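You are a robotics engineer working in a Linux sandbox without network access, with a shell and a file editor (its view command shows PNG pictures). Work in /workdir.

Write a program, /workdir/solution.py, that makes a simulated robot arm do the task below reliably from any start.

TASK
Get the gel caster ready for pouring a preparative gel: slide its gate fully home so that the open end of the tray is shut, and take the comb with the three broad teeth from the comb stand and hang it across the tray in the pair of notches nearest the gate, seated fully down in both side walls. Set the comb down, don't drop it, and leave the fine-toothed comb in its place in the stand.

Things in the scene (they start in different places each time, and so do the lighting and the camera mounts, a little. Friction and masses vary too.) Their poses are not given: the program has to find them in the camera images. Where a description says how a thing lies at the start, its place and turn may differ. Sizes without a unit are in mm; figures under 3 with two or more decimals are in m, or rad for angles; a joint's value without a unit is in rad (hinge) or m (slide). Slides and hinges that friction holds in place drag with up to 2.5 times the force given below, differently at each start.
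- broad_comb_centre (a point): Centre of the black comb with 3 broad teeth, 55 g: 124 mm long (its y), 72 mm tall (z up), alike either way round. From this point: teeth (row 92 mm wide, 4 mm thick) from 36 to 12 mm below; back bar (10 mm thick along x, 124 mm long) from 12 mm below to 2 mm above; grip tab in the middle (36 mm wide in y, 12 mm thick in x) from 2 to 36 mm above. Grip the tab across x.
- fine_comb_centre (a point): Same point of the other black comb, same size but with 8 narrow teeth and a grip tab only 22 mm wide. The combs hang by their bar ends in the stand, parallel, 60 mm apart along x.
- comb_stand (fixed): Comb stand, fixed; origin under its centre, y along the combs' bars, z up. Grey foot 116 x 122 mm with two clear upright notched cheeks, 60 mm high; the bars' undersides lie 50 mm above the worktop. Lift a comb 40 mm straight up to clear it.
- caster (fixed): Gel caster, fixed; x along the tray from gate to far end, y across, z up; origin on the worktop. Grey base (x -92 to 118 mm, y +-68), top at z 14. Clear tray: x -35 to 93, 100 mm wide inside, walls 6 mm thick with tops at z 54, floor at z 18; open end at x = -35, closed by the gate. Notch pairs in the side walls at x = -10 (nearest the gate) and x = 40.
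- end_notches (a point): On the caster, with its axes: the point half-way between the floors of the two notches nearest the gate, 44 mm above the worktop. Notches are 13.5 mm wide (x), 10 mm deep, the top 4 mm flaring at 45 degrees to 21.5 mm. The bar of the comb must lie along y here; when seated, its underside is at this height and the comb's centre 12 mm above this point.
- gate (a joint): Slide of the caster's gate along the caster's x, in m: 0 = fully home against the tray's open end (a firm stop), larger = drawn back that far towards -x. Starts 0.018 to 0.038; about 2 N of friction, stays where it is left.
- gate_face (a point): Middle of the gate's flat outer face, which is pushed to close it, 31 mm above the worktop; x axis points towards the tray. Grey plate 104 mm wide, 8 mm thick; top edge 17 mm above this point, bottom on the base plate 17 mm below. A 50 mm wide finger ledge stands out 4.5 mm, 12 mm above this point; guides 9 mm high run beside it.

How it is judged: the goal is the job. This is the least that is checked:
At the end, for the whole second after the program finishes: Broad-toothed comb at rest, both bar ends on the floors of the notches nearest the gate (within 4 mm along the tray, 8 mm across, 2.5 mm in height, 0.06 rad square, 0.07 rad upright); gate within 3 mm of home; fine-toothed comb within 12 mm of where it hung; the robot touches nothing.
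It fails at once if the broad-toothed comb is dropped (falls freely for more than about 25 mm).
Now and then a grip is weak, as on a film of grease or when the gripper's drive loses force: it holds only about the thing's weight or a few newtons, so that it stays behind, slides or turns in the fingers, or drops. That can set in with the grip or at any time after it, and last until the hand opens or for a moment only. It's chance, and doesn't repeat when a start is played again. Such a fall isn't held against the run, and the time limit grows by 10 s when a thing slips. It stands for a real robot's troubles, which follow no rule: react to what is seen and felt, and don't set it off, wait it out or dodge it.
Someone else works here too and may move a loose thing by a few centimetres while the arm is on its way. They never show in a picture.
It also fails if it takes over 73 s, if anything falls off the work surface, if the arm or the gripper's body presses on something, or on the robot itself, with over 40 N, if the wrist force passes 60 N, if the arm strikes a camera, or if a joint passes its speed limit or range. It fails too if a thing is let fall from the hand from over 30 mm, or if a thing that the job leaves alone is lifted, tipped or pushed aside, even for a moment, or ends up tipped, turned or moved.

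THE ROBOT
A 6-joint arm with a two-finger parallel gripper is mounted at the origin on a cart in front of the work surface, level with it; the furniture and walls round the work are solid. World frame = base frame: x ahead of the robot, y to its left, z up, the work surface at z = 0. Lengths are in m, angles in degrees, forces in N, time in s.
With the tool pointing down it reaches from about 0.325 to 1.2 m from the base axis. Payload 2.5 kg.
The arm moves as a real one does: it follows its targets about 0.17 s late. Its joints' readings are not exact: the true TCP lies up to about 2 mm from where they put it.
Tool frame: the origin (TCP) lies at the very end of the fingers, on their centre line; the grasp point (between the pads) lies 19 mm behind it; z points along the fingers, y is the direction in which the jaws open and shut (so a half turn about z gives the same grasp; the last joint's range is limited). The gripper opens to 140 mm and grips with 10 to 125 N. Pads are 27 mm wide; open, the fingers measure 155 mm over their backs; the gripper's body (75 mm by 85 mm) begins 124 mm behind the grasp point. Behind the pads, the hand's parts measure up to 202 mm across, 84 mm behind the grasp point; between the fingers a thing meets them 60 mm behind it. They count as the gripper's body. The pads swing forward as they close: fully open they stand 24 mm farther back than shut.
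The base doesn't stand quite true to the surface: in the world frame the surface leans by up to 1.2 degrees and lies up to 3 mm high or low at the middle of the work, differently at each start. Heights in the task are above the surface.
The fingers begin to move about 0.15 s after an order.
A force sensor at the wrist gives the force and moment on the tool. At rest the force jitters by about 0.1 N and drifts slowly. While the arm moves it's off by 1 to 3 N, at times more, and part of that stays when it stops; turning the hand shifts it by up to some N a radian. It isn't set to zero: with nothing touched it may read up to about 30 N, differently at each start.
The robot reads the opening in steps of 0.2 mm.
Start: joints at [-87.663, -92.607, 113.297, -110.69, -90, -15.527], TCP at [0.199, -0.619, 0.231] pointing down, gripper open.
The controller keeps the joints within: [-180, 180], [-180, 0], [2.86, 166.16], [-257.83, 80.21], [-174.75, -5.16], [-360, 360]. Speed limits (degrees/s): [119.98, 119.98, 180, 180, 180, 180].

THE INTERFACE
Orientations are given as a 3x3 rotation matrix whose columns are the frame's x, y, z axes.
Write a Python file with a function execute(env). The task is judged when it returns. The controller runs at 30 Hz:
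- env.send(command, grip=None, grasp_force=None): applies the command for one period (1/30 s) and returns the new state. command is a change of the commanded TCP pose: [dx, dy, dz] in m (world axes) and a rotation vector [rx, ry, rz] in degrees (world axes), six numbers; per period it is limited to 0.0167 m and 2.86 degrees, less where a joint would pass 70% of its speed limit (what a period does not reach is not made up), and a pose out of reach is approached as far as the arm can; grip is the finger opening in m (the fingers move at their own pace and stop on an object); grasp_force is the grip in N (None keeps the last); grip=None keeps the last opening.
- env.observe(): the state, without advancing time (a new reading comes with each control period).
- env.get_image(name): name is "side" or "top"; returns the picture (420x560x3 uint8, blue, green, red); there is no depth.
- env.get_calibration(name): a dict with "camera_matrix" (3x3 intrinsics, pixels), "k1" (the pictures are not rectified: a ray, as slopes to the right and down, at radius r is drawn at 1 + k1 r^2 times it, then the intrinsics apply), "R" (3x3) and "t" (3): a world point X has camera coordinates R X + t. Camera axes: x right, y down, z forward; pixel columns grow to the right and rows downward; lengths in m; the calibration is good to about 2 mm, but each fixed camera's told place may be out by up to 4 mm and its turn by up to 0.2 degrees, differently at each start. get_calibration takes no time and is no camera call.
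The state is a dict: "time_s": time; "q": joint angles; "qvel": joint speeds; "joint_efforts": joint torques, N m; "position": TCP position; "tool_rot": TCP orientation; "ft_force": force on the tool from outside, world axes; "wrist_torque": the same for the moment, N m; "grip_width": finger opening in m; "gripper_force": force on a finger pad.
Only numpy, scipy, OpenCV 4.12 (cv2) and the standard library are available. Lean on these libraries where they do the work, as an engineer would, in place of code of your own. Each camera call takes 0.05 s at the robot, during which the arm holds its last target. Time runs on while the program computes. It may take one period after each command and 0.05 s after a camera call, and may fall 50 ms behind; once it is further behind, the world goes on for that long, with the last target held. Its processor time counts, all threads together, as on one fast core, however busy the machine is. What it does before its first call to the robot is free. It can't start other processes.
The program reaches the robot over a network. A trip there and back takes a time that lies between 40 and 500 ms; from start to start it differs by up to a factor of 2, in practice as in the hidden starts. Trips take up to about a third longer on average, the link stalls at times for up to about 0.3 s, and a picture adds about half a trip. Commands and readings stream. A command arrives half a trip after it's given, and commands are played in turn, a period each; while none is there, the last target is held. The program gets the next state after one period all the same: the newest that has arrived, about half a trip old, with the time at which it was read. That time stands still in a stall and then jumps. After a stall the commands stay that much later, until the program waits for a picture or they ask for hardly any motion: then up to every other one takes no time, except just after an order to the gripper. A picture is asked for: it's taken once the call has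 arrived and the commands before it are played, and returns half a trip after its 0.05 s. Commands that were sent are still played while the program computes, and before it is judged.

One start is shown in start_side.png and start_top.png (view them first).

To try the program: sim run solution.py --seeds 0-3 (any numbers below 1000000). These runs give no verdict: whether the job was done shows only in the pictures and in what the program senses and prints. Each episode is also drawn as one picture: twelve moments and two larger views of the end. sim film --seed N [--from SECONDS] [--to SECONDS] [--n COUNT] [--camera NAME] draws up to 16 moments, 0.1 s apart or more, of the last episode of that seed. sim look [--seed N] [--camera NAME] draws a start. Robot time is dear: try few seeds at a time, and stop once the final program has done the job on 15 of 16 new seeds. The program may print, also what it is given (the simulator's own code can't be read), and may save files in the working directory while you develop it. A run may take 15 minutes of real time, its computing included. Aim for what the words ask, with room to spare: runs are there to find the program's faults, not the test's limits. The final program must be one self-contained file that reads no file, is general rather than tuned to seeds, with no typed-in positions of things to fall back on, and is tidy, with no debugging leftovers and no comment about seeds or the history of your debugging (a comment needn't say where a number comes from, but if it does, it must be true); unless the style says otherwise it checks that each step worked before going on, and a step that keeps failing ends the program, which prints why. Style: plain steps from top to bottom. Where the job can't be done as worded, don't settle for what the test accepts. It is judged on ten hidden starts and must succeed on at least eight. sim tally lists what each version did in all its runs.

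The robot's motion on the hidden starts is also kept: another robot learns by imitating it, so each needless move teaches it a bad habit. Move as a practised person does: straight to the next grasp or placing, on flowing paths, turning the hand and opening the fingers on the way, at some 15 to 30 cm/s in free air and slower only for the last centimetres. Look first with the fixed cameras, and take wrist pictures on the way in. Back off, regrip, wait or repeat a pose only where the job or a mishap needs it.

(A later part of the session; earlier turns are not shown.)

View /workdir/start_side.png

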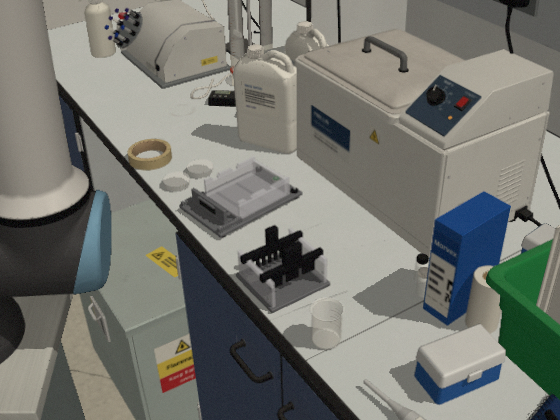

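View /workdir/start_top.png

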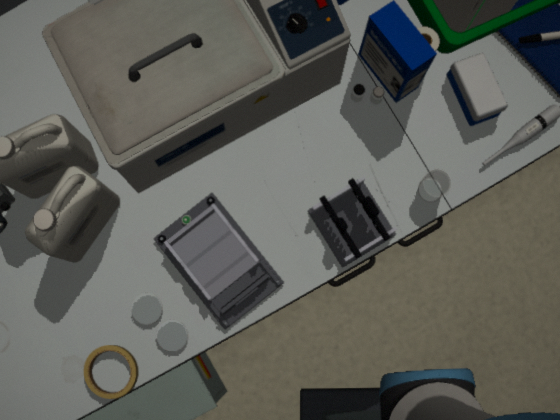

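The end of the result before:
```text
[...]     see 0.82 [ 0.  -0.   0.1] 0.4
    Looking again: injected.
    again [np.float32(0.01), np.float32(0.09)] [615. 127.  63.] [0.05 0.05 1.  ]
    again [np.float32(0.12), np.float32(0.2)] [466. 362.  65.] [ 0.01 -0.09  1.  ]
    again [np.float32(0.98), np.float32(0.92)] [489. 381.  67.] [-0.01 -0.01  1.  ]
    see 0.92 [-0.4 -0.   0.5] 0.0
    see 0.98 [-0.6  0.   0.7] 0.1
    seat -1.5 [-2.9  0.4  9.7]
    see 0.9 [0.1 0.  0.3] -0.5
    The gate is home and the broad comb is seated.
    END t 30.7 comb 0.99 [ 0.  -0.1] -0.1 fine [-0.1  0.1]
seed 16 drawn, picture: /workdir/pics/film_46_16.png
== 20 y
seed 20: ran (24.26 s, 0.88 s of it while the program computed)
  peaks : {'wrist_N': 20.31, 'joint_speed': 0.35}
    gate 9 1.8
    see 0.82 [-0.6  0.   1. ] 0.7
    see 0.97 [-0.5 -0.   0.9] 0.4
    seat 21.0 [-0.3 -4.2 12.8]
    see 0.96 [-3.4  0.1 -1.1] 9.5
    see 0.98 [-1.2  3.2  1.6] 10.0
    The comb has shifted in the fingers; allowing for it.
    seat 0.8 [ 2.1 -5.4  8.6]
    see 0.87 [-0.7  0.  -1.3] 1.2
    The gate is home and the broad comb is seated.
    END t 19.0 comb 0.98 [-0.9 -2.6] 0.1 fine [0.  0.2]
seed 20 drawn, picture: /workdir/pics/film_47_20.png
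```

```bash
cd /workdir; cat head.py tail.py | grep -v '#DBG' > solution.py; python3 -c "import solution"; awk 'length>120' solution.py; wc -l solution.py; sed -n '/^def register_cameras/,$p' solution.py
```

```bash
cd /workdir; sim run solution.py --seeds 100-107 | sed 's/(forces smoothed.*limit)//' | grep -v printed:
```

```text
637 solution.py
def register_cameras(arm, top, side):
    """Shift each camera's told place so that it sees the hand where the arm says it is."""
    top.look()
    side.look()
    tool = arm.tool

    cap = tool[:3, 3] + WRIST_CAP
    pixel, scale = top.project(cap), (cap - top.eye) @ top.R[2] / top.K[0, 0]
    u, v = pixel.astype(int)
    blue = top.picture[..., 0] - top.picture[..., 2]
    mask = blue > np.median(blue[v - 20:v + 20, u - 20:u + 20]) / 2
    _, labels, stats, centres = cv2.connectedComponentsWithStats(mask.astype(np.uint8))
    radius = scale * np.sqrt(stats[labels[v, u], cv2.CC_STAT_AREA] / np.pi)
    if abs(radius - WRIST_CAP_RADIUS) < 3:
        top.eye -= scale * (centres[labels[v, u]] - pixel) @ top.R[:2]
    else:
        print("The top camera cannot make out the wrist; keeping its told place.")

    edges = side.outline(tool, finger_boxes(arm.opening))
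    edges = edges[edges[:, 0, 2] > -25]
    score, seen = side.snap(tool, edges, 7)
    if score > 0.4:
        side.eye -= (side.fit(seen, edges, "xz") - tool)[:3, 3]
    else:
        print("The side camera cannot make out the fingers; keeping its told place.")


def see_comb(arm, side, expected, fine, rolls=(0,), reach=3):
    """The broad comb in the side picture, near where it is expected: (agreement, pose relative to that)."""
    others = [(arm.tool, finger_boxes(arm.opening)), (fine, FINE)]
    tries = [expected @ pose(20 * Z, roll * X) @ pose(-20 * Z) for roll in rolls]
    _, seen, T = max(((*side.snap(T, side.outline(T, BROAD, others), reach), T) for T in tries), key=lambda f: f[0])
    edges = side.outline(seen, BROAD, others)
    T = side.fit(solve(T, [side.match(seen, edges)], "xzX"), edges, "xzX")
    return side.agreement(T, edges), inv(expected) @ T


def search_comb(cameras, hung, region):
    """The pose that puts most of the broad comb on what has turned black since the start, or on where it hung."""
    points = np.array([(0, y, z) for low, high in BROAD
                       for y in np.arange(low[1] + 2, high[1], 8) for z in np.arange(low[2] + 3, high[2], 7)])
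    maps = []
    for camera in cameras:
        u, v = camera.project(apply(hung, points)).round().astype(int).T
        black = np.median(camera.first_grey[v, u])
        now, before = (np.clip((black + 24 - grey) / 16, 0, 1) for grey in (camera.grey, camera.first_grey))
        for pixel in zip(u, v):
            cv2.circle(before, pixel, 4, 0, -1)
        maps.append(cv2.GaussianBlur(now * (1 - 0.7 * cv2.dilate(before, None)), (0, 0), 2))

    def cost(x):
        turns = Rotation.from_euler("ZYX", x[3:].T, degrees=True).as_matrix()
        world = points @ turns.transpose(0, 2, 1) + x[:3].T[:, None]
        return -np.prod([0.1 + cv2.remap(dark, camera.project(world).astype(np.float32), None,
                                         cv2.INTER_LINEAR).mean(1) for camera, dark in zip(cameras, maps)], 0)

    bounds = [*region, (0, 110), (-90, 90), (-110, 110), (-180, 180)]
    x = differential_evolution(cost, bounds, strategy="randtobest1bin", popsize=30, maxiter=80, polish=False,
                               vectorized=True, updating="deferred").x
    found = pose(x[:3], Rotation.from_euler("ZYX", x[3:], degrees=True).as_rotvec(degrees=True))
    # Blackness settles the comb's plane; its outline settles how it is turned in that plane.
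    return max((found @ pose(turn=roll * X) for roll in range(0, 360, 12)),
               key=lambda T: sum(camera.snap(T, camera.outline(T, BROAD), 5)[0] for camera in cameras))


def find_comb_again(cameras, hung, fine, seat):
    """The broad comb's pose after a mishap: back in the stand, in the notches, or anywhere round them."""
    ends = np.array([hung[:2, 3], seat[:2, 3]])
    region = list(zip(ends.min(0) - 120, ends.max(0) + 120))

    def refined(T):
        for reach in (5, 3, 1.5):
            outlines = [(camera, camera.outline(T, BROAD, [(fine, FINE)])) for camera in cameras]
            T = solve(T, [camera.match(T, edges, reach) for camera, edges in outlines], "xyzXYZ")
        return min(camera.agreement(T, edges) for camera, edges in outlines), T

    score, T = max(refined(hung), refined(seat), key=lambda f: f[0])
    for _ in range(4):
        if score < 0.68:
            score, T = max((score, T), refined(search_comb(cameras, hung, region)), key=lambda f: f[0])
    if score < 0.5:
        raise Failure("the broad comb is not to be seen")
    return T


# ---------------------------------------------------------------- moving

RATE = 30
FAST, NEAR, TURN_RATE = 270, 60, 75  # mm/s, mm/s, degrees/s
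OPEN, GRIP_FORCE = 40, 20
GRASP = pose(5 * Z, 180 * unit(X + Y))  # the tool in the comb's frame: pointing down, jaws across the tab
SEAT = pose((-10, 0, 56))  # the seated comb on the caster
GATE_HOME = -35 - 8 - 4.5 - 14.2  # the tool's x on the caster: tray end, gate, ledge, half a finger


class Arm:
    def __init__(self, env):
        self.env = env
        self.target, self.grip, self.bias = self.tool, OPEN, 0
        self.tare()

    @property
    def tool(self):
        state = self.env.observe()
        T = pose(state["position"] * 1000)
        T[:3, :3] = state["tool_rot"]
        return T

    @property
    def force(self):
        """Force on the tool since the last tare."""
        return self.env.observe()["ft_force"] - self.bias

    @property
    def opening(self):
        return self.env.observe()["grip_width"] * 1000

    def tare(self):
        self.bias = self.bias + self.force

    def empty(self):
        return self.opening < 8

    def firm(self):
        return 8 < self.opening < 14 and self.env.observe()["gripper_force"] > 0.6 * GRIP_FORCE

    def send(self, T):
        command = np.r_[(T - self.target)[:3, 3] / 1000, turn_of(T @ inv(self.target))]
        self.env.send(command, self.grip / 1000, GRIP_FORCE)
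        self.target = T

    def hold(self, until, seconds):
        for _ in range(round(seconds * RATE)):
            if until():
                return True
            self.send(self.target)
        return False

    def settle(self):
        self.hold(lambda: norm((self.tool - self.target)[:3, 3]) < 1.5, 1)

    def open(self):
        self.grip = OPEN
        if not self.hold(lambda: self.opening > 22, 2):
            raise Failure("the fingers do not open")

    def close(self):
        self.grip = 0
        self.hold(self.firm, 1.2)
        if not 8 < self.opening < 15:
            raise Mishap("the fingers did not close on the tab")

    def halt(self):
        """Take back the lead that the target has over the hand."""
        lead = (self.target - self.tool)[:3, 3]
        self.send(pose(-lead / max(1, norm(lead) / 10)) @ self.target)

    def move(self, *legs, limit=15, abort=lambda: False):
        """Flow through (pose, speed) legs with rounded corners. False if a touch or `abort` cut it short."""
        start = self.target
        knots = np.array([np.r_[T[:3, 3], turn_of(T @ inv(start))] for T, _ in [(start, 0), *legs]])
        times = np.cumsum([0] + [max(norm(step[:3]) / speed, norm(step[3:]) / TURN_RATE, 1e-3)
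                                 for step, (_, speed) in zip(np.diff(knots, axis=0), legs)])
        window = np.hanning(13)
        ticks = np.arange(-4, times[-1] * RATE + 6) / RATE
        path = np.stack([np.interp(ticks, times, values) for values in knots.T], 1)
        for point in convolve1d(path, window / window.sum(), axis=0, mode="nearest"):
            T = pose(turn=point[3:]) @ start
            T[:3, 3] = point[:3]
            self.send(T)
            if norm(self.force) > limit:
                self.halt()
                return False
            if abort():
                return False
        return True

    def creep(self, direction, distance, push):
        """Advance until something resists with `push`. The target's lead is kept short, which bounds the force."""
        end = self.target[:3, 3] @ direction + distance
        for _ in range(round(distance * RATE)):
            if -self.force @ direction > push:
                self.halt()
                return True
            reached, aimed = self.tool[:3, 3] @ direction, self.target[:3, 3] @ direction
            if reached > end:
                break
            self.send(pose(direction * np.clip(reached + 1.2 - aimed, 0, 5 / RATE)) @ self.target)
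        return False

    def handiest(self, T):
        """T or T turned half round, whichever the hand turns less to grasp."""
        return min(T, T @ pose(turn=180 * Z), key=lambda U: norm(turn_of(U @ GRASP @ inv(self.target))))


def raised(T, height):
    return pose(height * Z) @ T


def between(A, B, share):
    T = pose(turn=share * turn_of(B @ inv(A))) @ A
    T[:3, 3] = (A + share * (B - A))[:3, 3]
    return T


# ---------------------------------------------------------------- the steps

def reach_gate(arm, caster):
    """Bring the fingertips down behind the gate, their edges towards it, swinging wide of the arm's base."""
    behind = arm.handiest(caster @ pose((-110, 0, 26), 90 * Z)) @ GRASP
    legs = []
    for share in np.linspace(0.12, 0.96, 8):
        T = between(arm.target, raised(behind, 90), share)
        T[:2, 3] *= max(1, 400 / norm(T[:2, 3]))
        legs.append((T, FAST))
    if not arm.move(*legs, (raised(behind, 40), FAST), (behind, 150)):
        raise Failure("the hand touched something on its way to the gate")
    arm.settle()


def shut_gate(arm, caster):
    """Push the gate to its stop. Returns how far the stop lay from where the cameras put it."""
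    along = caster[:3, 0]

    def to_go():
        return GATE_HOME - (inv(caster) @ arm.tool)[0, 3]

    arm.tare()
    arm.move((pose((to_go() - 3.5) * along) @ arm.target, NEAR), limit=12)
    for push, tolerance in ((9, 2.5), (14, 6)):
        if arm.creep(along, to_go() + 6, push) and to_go() < tolerance:
            return -to_go() * along
    raise Failure("the gate did not come to its stop")


def pick(arm, side, comb, fine, way_out):
    """Go by the legs `way_out` to the comb, see that it is still there, and grip its tab."""
    if comb[2, 2] < np.cos(np.radians(40)):
        raise Failure("the comb has fallen over, so its tab cannot be gripped")
    comb = arm.handiest(comb)
    over = comb @ pose(42 * Z) @ GRASP
    if not arm.move(*way_out, (raised(over, 130 - over[2, 3]), FAST), (over, 150), limit=35):
        raise Failure("the hand touched something on its way to the comb")
    side.look()
    if see_comb(arm, side, comb, fine)[0] < 0.45:
        raise Mishap("the comb has been moved")
    arm.tare()
    if not arm.move((comb @ GRASP, 100), limit=8):
        raise Mishap("the fingers met something beside the tab")
    arm.settle()
    arm.close()


def carry(arm, seat):
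    """Take the comb over the notches. A grip that fades as the comb lifts off is set down and taken afresh."""
    start = arm.target
    legs = [(raised(start, 12), 100), (raised(start, 160 - start[2, 3]), FAST),
            (raised(seat @ GRASP, 100), FAST), (raised(seat @ GRASP, 52), 150)]
    for may_regrip in (True, False):
        def faded():
            return may_regrip and not arm.firm() and norm((arm.target - start)[:2, 3]) < 2

        arrived = arm.move(*legs, limit=35, abort=lambda: arm.empty() or faded())
        if arm.empty():
            raise Mishap("the comb slipped out of the fingers")
        if arrived:
            return
        if not faded():
            raise Failure("the comb caught on something on its way")
        print("The grip is weak; taking it again.")
        if not arm.move((raised(start, 1), NEAR), limit=20, abort=arm.empty):
            raise Mishap("the comb did not go back to where it was")
        arm.settle()
        arm.open()
        arm.close()


def check_grasp(arm, side, grasp, fine):
    """Look at the comb in the hand. Returns the grasp, corrected if the comb has slid or turned."""
    arm.settle()
    side.look()
    if arm.empty():
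        raise Mishap("the comb slipped out of the fingers")
    score, slip = see_comb(arm, side, arm.tool @ inv(grasp), fine)
    if score < 0.8 or abs(turn_of(slip)[0]) > 3:
        score, slip = see_comb(arm, side, arm.tool @ inv(grasp), fine, range(-40, 41, 5), 12)
    if score > 0.45 and (not -3 < slip[2, 3] < 7 or abs(turn_of(slip)[0]) > 4):
        slip[0, 3] = 0
        return inv(slip) @ grasp
    return grasp


def lower_into_notches(arm, side, seat, fine):
    """Lower the comb until the notch floors bear it, stepping off anything higher. Returns the comb's pose."""
    grasp, last_height = GRASP, np.inf
    for _ in range(5):
        held, grasp = grasp, check_grasp(arm, side, grasp, fine)
        if grasp is not held:
            print("The comb has shifted in the fingers; allowing for it.")
            arm.move((raised(seat @ grasp, 48), NEAR))
            arm.settle()
        arm.tare()
        if arm.move((raised(seat @ grasp, 4), NEAR), limit=6, abort=arm.empty):
            arm.creep(-Z, 11, 6)
        if arm.empty():
            raise Mishap("the comb slipped out of the fingers")
        height = (inv(seat) @ arm.tool @ inv(grasp))[2, 3]
        force = arm.force @ seat[:3, :3]
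        if height < 3.5 or (height < 6 and abs(height - last_height) < 0.6):  # a flare would not be level
            return arm.tool @ inv(grasp)
        last_height = height
        if height > 11 or abs(force[1]) > abs(force[0]):  # the teeth met a side wall, which pushes them inwards
            seat = seat @ pose(4 * np.sign(force[1]) * Y)
        else:  # the bar is on a flare, which pushes it towards the notch
            seat = seat @ pose(2 * np.sign(force[0]) * X)
        arm.move((raised(seat @ grasp, 46), 120), limit=45)
    raise Failure("the comb does not go down into the notches")


def release(arm, side, comb, fine):
    """Let go, draw the hand back and see that the comb stays as it was set down."""
    arm.open()
    if not arm.move((arm.target @ pose(-70 * Z), 200)):
        raise Mishap("the fingers caught on the comb")
    side.look()
    score, error = see_comb(arm, side, comb, fine)
    if score < 0.5 or abs(error[0, 3]) > 5 or abs(error[2, 3]) > 8 or abs(turn_of(error)[0]) > 3.5:
        raise Mishap("the comb does not look seated")


def stand_clear(arm, things):
    """Open the hand and take it out of both cameras' view of the things."""
    arm.open()
    up = raised(arm.target, 170 - arm.target[2, 3])
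    bearing = min(np.degrees(np.arctan2(T[1, 3], T[0, 3])) for T in things) - 24
    aside = up.copy()
    aside[:3, 3] = apply(pose(turn=bearing * Z), (390, 0, 200))
    if not arm.move((up, 150), (aside, FAST), limit=30):
        raise Failure("the hand touched something while standing clear")
    arm.settle()


def is_seated(comb, seat):
    error = abs(inv(seat) @ comb)
    return all(error[:3, 3] < (2.5, 5, 2.5)) and all(np.diag(error) > np.cos(np.radians(2.5)))


def prepare_caster(env):
    arm, top, side = Arm(env), Camera(env, "top"), Camera(env, "side")
    caster_sighting, comb_sightings = find_caster(top, side), find_combs(top, side)

    reach_gate(arm, caster_sighting[0])
    register_cameras(arm, top, side)
    caster = solve(*caster_sighting, "xyzZ")
    correction = shut_gate(arm, caster)
    caster[:3, 3] += correction
    top.eye += correction
    hung, fine = (solve(*sighting, "xyzZ") for sighting in comb_sightings)
    off_gate = pose(-10 * caster[:3, 0]) @ arm.target
    comb, way_out = hung, [(off_gate, NEAR), (raised(off_gate, 95), FAST)]

    for _ in range(3):
        seat = caster @ SEAT
        try:
            pick(arm, side, comb, fine, way_out)
            seat = arm.handiest(seat)
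            carry(arm, seat)
            comb = lower_into_notches(arm, side, seat, fine)
            release(arm, side, comb, fine)
            return
        except Mishap as mishap:
            print(f"Looking again: {mishap}.")
        stand_clear(arm, (caster, fine))
        top.look()
        side.look()
        comb, way_out = find_comb_again((top, side), hung, fine, seat), []
        if is_seated(comb, seat):
            return
    raise Failure("the comb is still not seated after three tries")


def execute(env):
    cv2.setNumThreads(1)
    try:
        prepare_caster(env)
        print("The gate is home and the broad comb is seated.")
    except Failure as failure:
        print(f"Stopped: {failure}.")
```

```text
seed 100: ran (19.23 s, 0.42 s of it while the program computed)
  peaks : {'wrist_N': 15.24, 'joint_speed': 0.38}
    The gate is home and the broad comb is seated.
seed 101: ran (18.94 s, 0.23 s of it while the program computed)
  peaks : {'wrist_N': 21.04, 'joint_speed': 0.35}
    The gate is home and the broad comb is seated.
seed 102: ran (19.32 s, 0.38 s of it while the program computed)
  peaks : {'wrist_N': 18.33, 'joint_speed': 0.43}
    The gate is home and the broad comb is seated.
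seed 103: ran (20.9 s, 0.32 s of it while the program computed)
  peaks : {'wrist_N': 18.6, 'joint_speed': 0.54}
    The gate is home and the broad comb is seated.
seed 104: ran (19.98 s, 0.26 s of it while the program computed)
  peaks : {'wrist_N': 17.06, 'joint_speed': 0.53}
    The gate is home and the broad comb is seated.
seed 105: ran (17.73 s, 0.29 s of it while the program computed)
  peaks : {'wrist_N': 14.92, 'joint_speed': 0.5}
    The gate is home and the broad comb is seated.
seed 106: ran (18.94 s, 0.39 s of it while the program computed)
  peaks : {'wrist_N': 20.54, 'joint_speed': 0.51}
    The gate is home and the broad comb is seated.
seed 107: ran (21.42 s, 0.27 s of it while the program computed)
  peaks : {'wrist_N': 14.11, 'joint_speed': 0.49}
    The grip is weak; taking it again.
    The gate is home and the broad comb is seated.
seed 100 drawn, picture: /workdir/pics/film_55_100.png
seed 101 drawn, picture: /workdir/pics/film_55_101.png
seed 102 drawn, picture: /workdir/pics/film_55_102.png
seed 103 drawn, picture: /workdir/pics/film_55_103.png
seed 104 drawn, picture: /workdir/pics/film_55_104.png
seed 105 drawn, picture: /workdir/pics/film_55_105.png
seed 106 drawn, picture: /workdir/pics/film_55_106.png
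seed 107 drawn, picture: /workdir/pics/film_55_107.png
8 run
```

```bash
cd /workdir; sim run solution.py --seeds 108-115 | sed 's/(forces smoothed.*limit)//' | grep -v "printed:\|drawn"
python3 - <<'E'
import cv2,glob,numpy as np
for k,r in enumerate((range(100,108),range(108,116))):
    ims=[]
    for n in r:
        im=cv2.imread(sorted(glob.glob(f"pics/film_*_{n}.png"))[-1])[675+140:675+360,600+190:600+440]
        im=cv2.resize(im,None,fx=2.6,fy=2.6,interpolation=cv2.INTER_CUBIC); cv2.putText(im,str(n),(5,25),0,.9,(0,0,255),2); ims.append(im)
    ims.append(ims[0]*0)
    cv2.imwrite(f"pics/end{k}.png",np.vstack([np.hstack(ims[i:i+3]) for i in(0,3,6)]))
E
sim tally | tail -8
```

View /workdir/pics/end0.png

View /workdir/pics/end1.png

```text
seed 108: ran (19.15 s, 0.28 s of it while the program computed)
  peaks : {'wrist_N': 19.4, 'joint_speed': 0.5}
    The gate is home and the broad comb is seated.
seed 109: ran (20.24 s, 0.33 s of it while the program computed)
  peaks : {'wrist_N': 18.37, 'joint_speed': 0.5}
    The gate is home and the broad comb is seated.
seed 110: ran (19.83 s, 0.42 s of it while the program computed)
  peaks : {'wrist_N': 21.34, 'joint_speed': 0.49}
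    The gate is home and the broad comb is seated.
seed 111: ran (19.22 s, 0.25 s of it while the program computed)
  peaks : {'wrist_N': 16.2, 'joint_speed': 0.5}
    The gate is home and the broad comb is seated.
seed 112: ran (19.17 s, 0.3 s of it while the program computed)
  peaks : {'wrist_N': 18.74, 'joint_speed': 0.38}
    The gate is home and the broad comb is seated.
seed 113: ran (18.05 s, 0.26 s of it while the program computed)
  peaks : {'wrist_N': 14.5, 'joint_speed': 0.35}
    The comb has shifted in the fingers; allowing for it.
    The gate is home and the broad comb is seated.
seed 114: ran (19.54 s, 0.38 s of it while the program computed)
  peaks : {'wrist_N': 19.03, 'joint_speed': 0.53}
    The gate is home and the broad comb is seated.
seed 115: ran (20.83 s, 0.28 s of it while the program computed)
  peaks : {'wrist_N': 15.74, 'joint_speed': 0.56}
    The gate is home and the broad comb is seated.
8 run
version 11, dev.py: 1 runs, on seeds 16; peak wrist force 17 N, highest fall 0 mm, largest shift of a thing to be left alone 0 mm
version 12, dev.py: 1 runs, on seeds 17; peak wrist force 17 N, highest fall 0 mm, largest shift of a thing to be left alone 0 mm
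version 13, dev.py: 1 runs, on seeds 18; peak wrist force 19 N, highest fall 0 mm, largest shift of a thing to be left alone 0 mm
version 14, dev.py: 1 runs, on seeds 19; peak wrist force 20 N, highest fall 0 mm, largest shift of a thing to be left alone 0 mm
version 15, dev.py: 1 runs, on seeds 13; peak wrist force 18 N, highest fall 0 mm, largest shift of a thing to be left alone 0 mm
version 16, dev.py: 1 runs, on seeds 16; peak wrist force 17 N, highest fall 0 mm, largest shift of a thing to be left alone 0 mm
version 17, dev.py: 1 runs, on seeds 20; peak wrist force 20 N, highest fall 0 mm, largest shift of a thing to be left alone 0 mm
version 18, solution.py as it stands: 16 runs, on seeds 100-115; peak wrist force 21 N, highest fall 0 mm, largest shift of a thing to be left alone 0 mm
```

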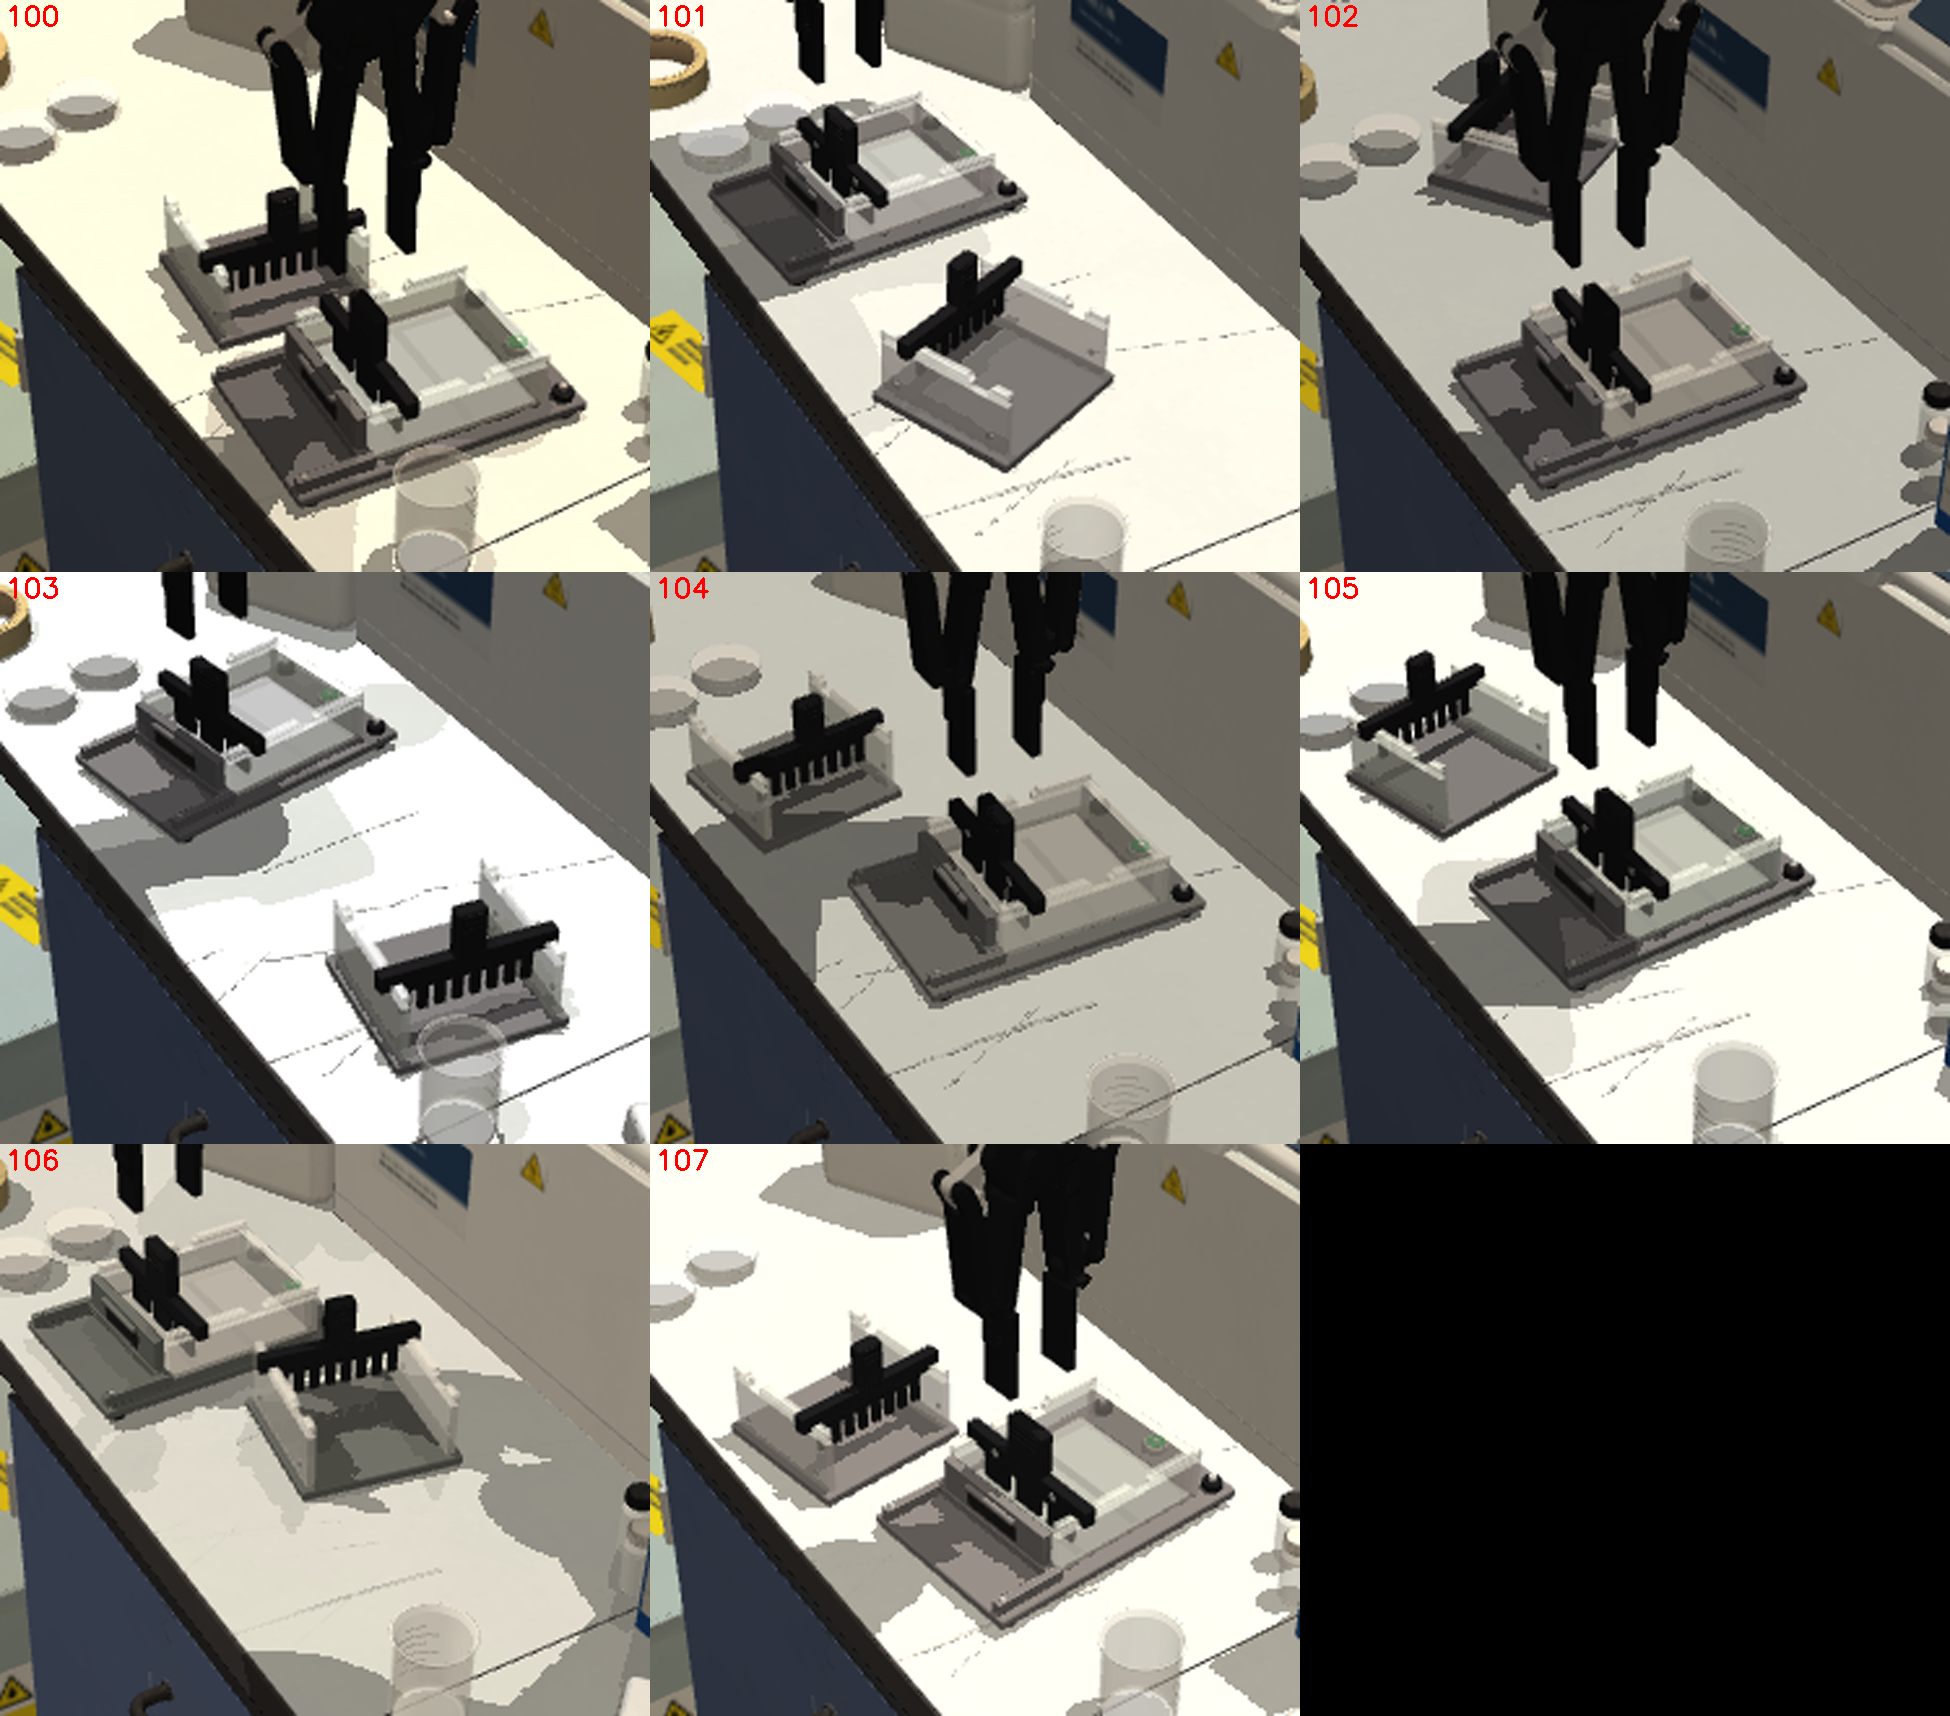

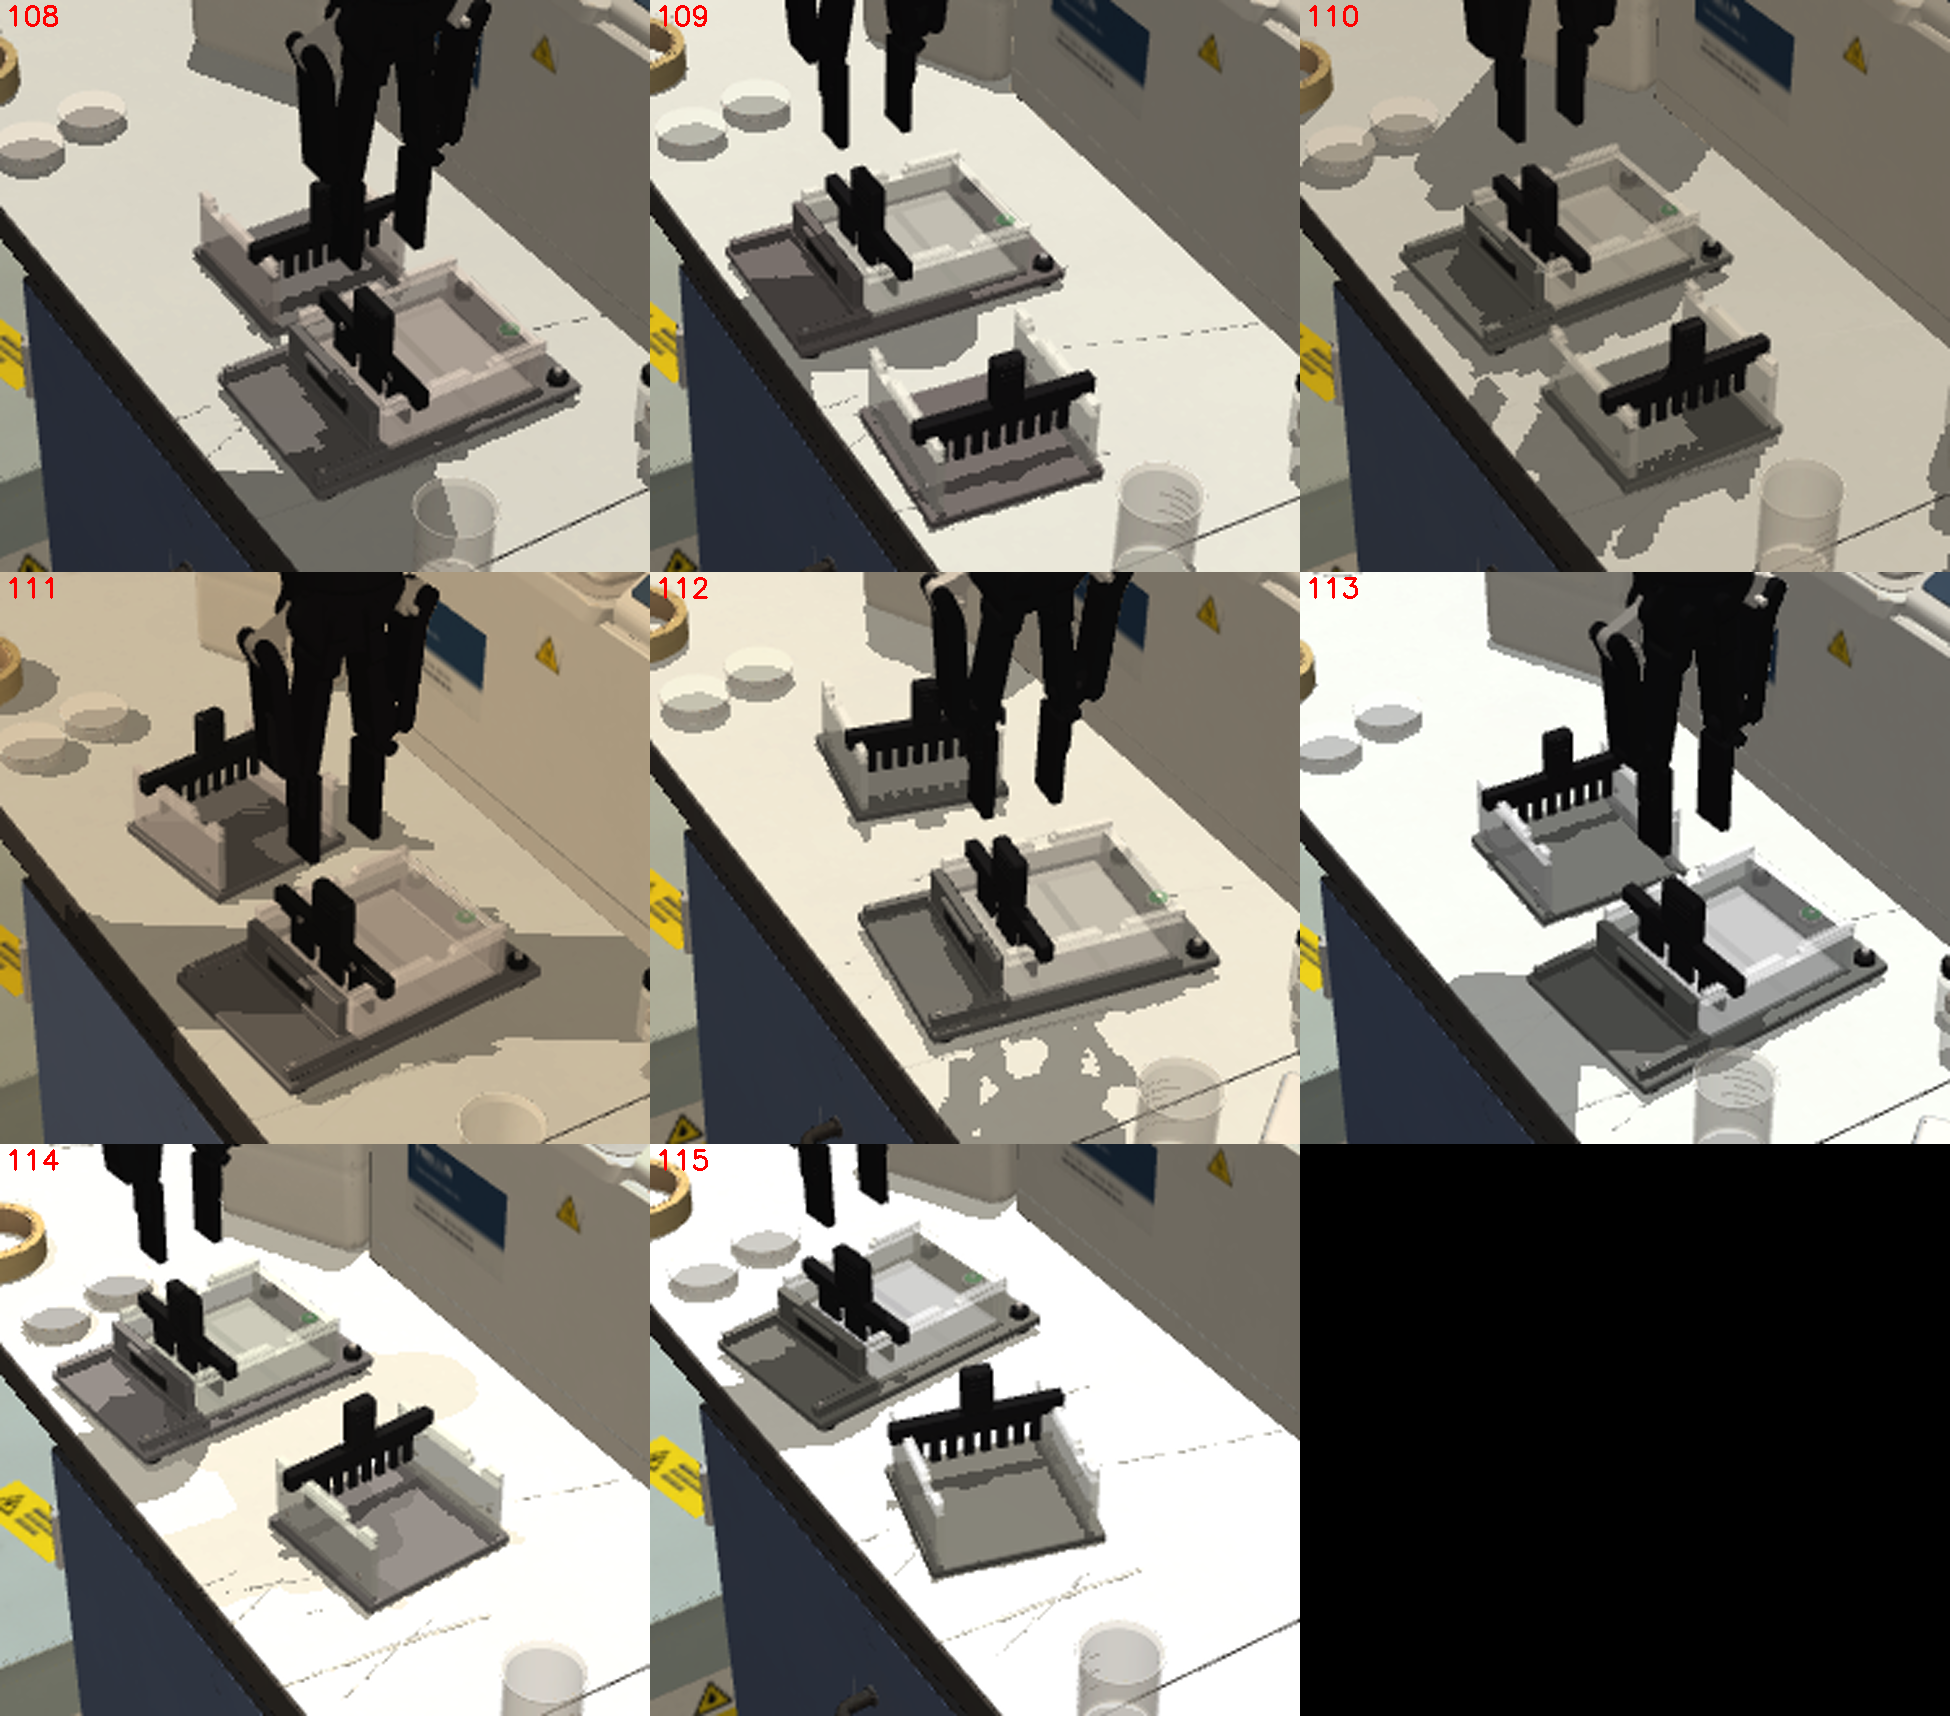

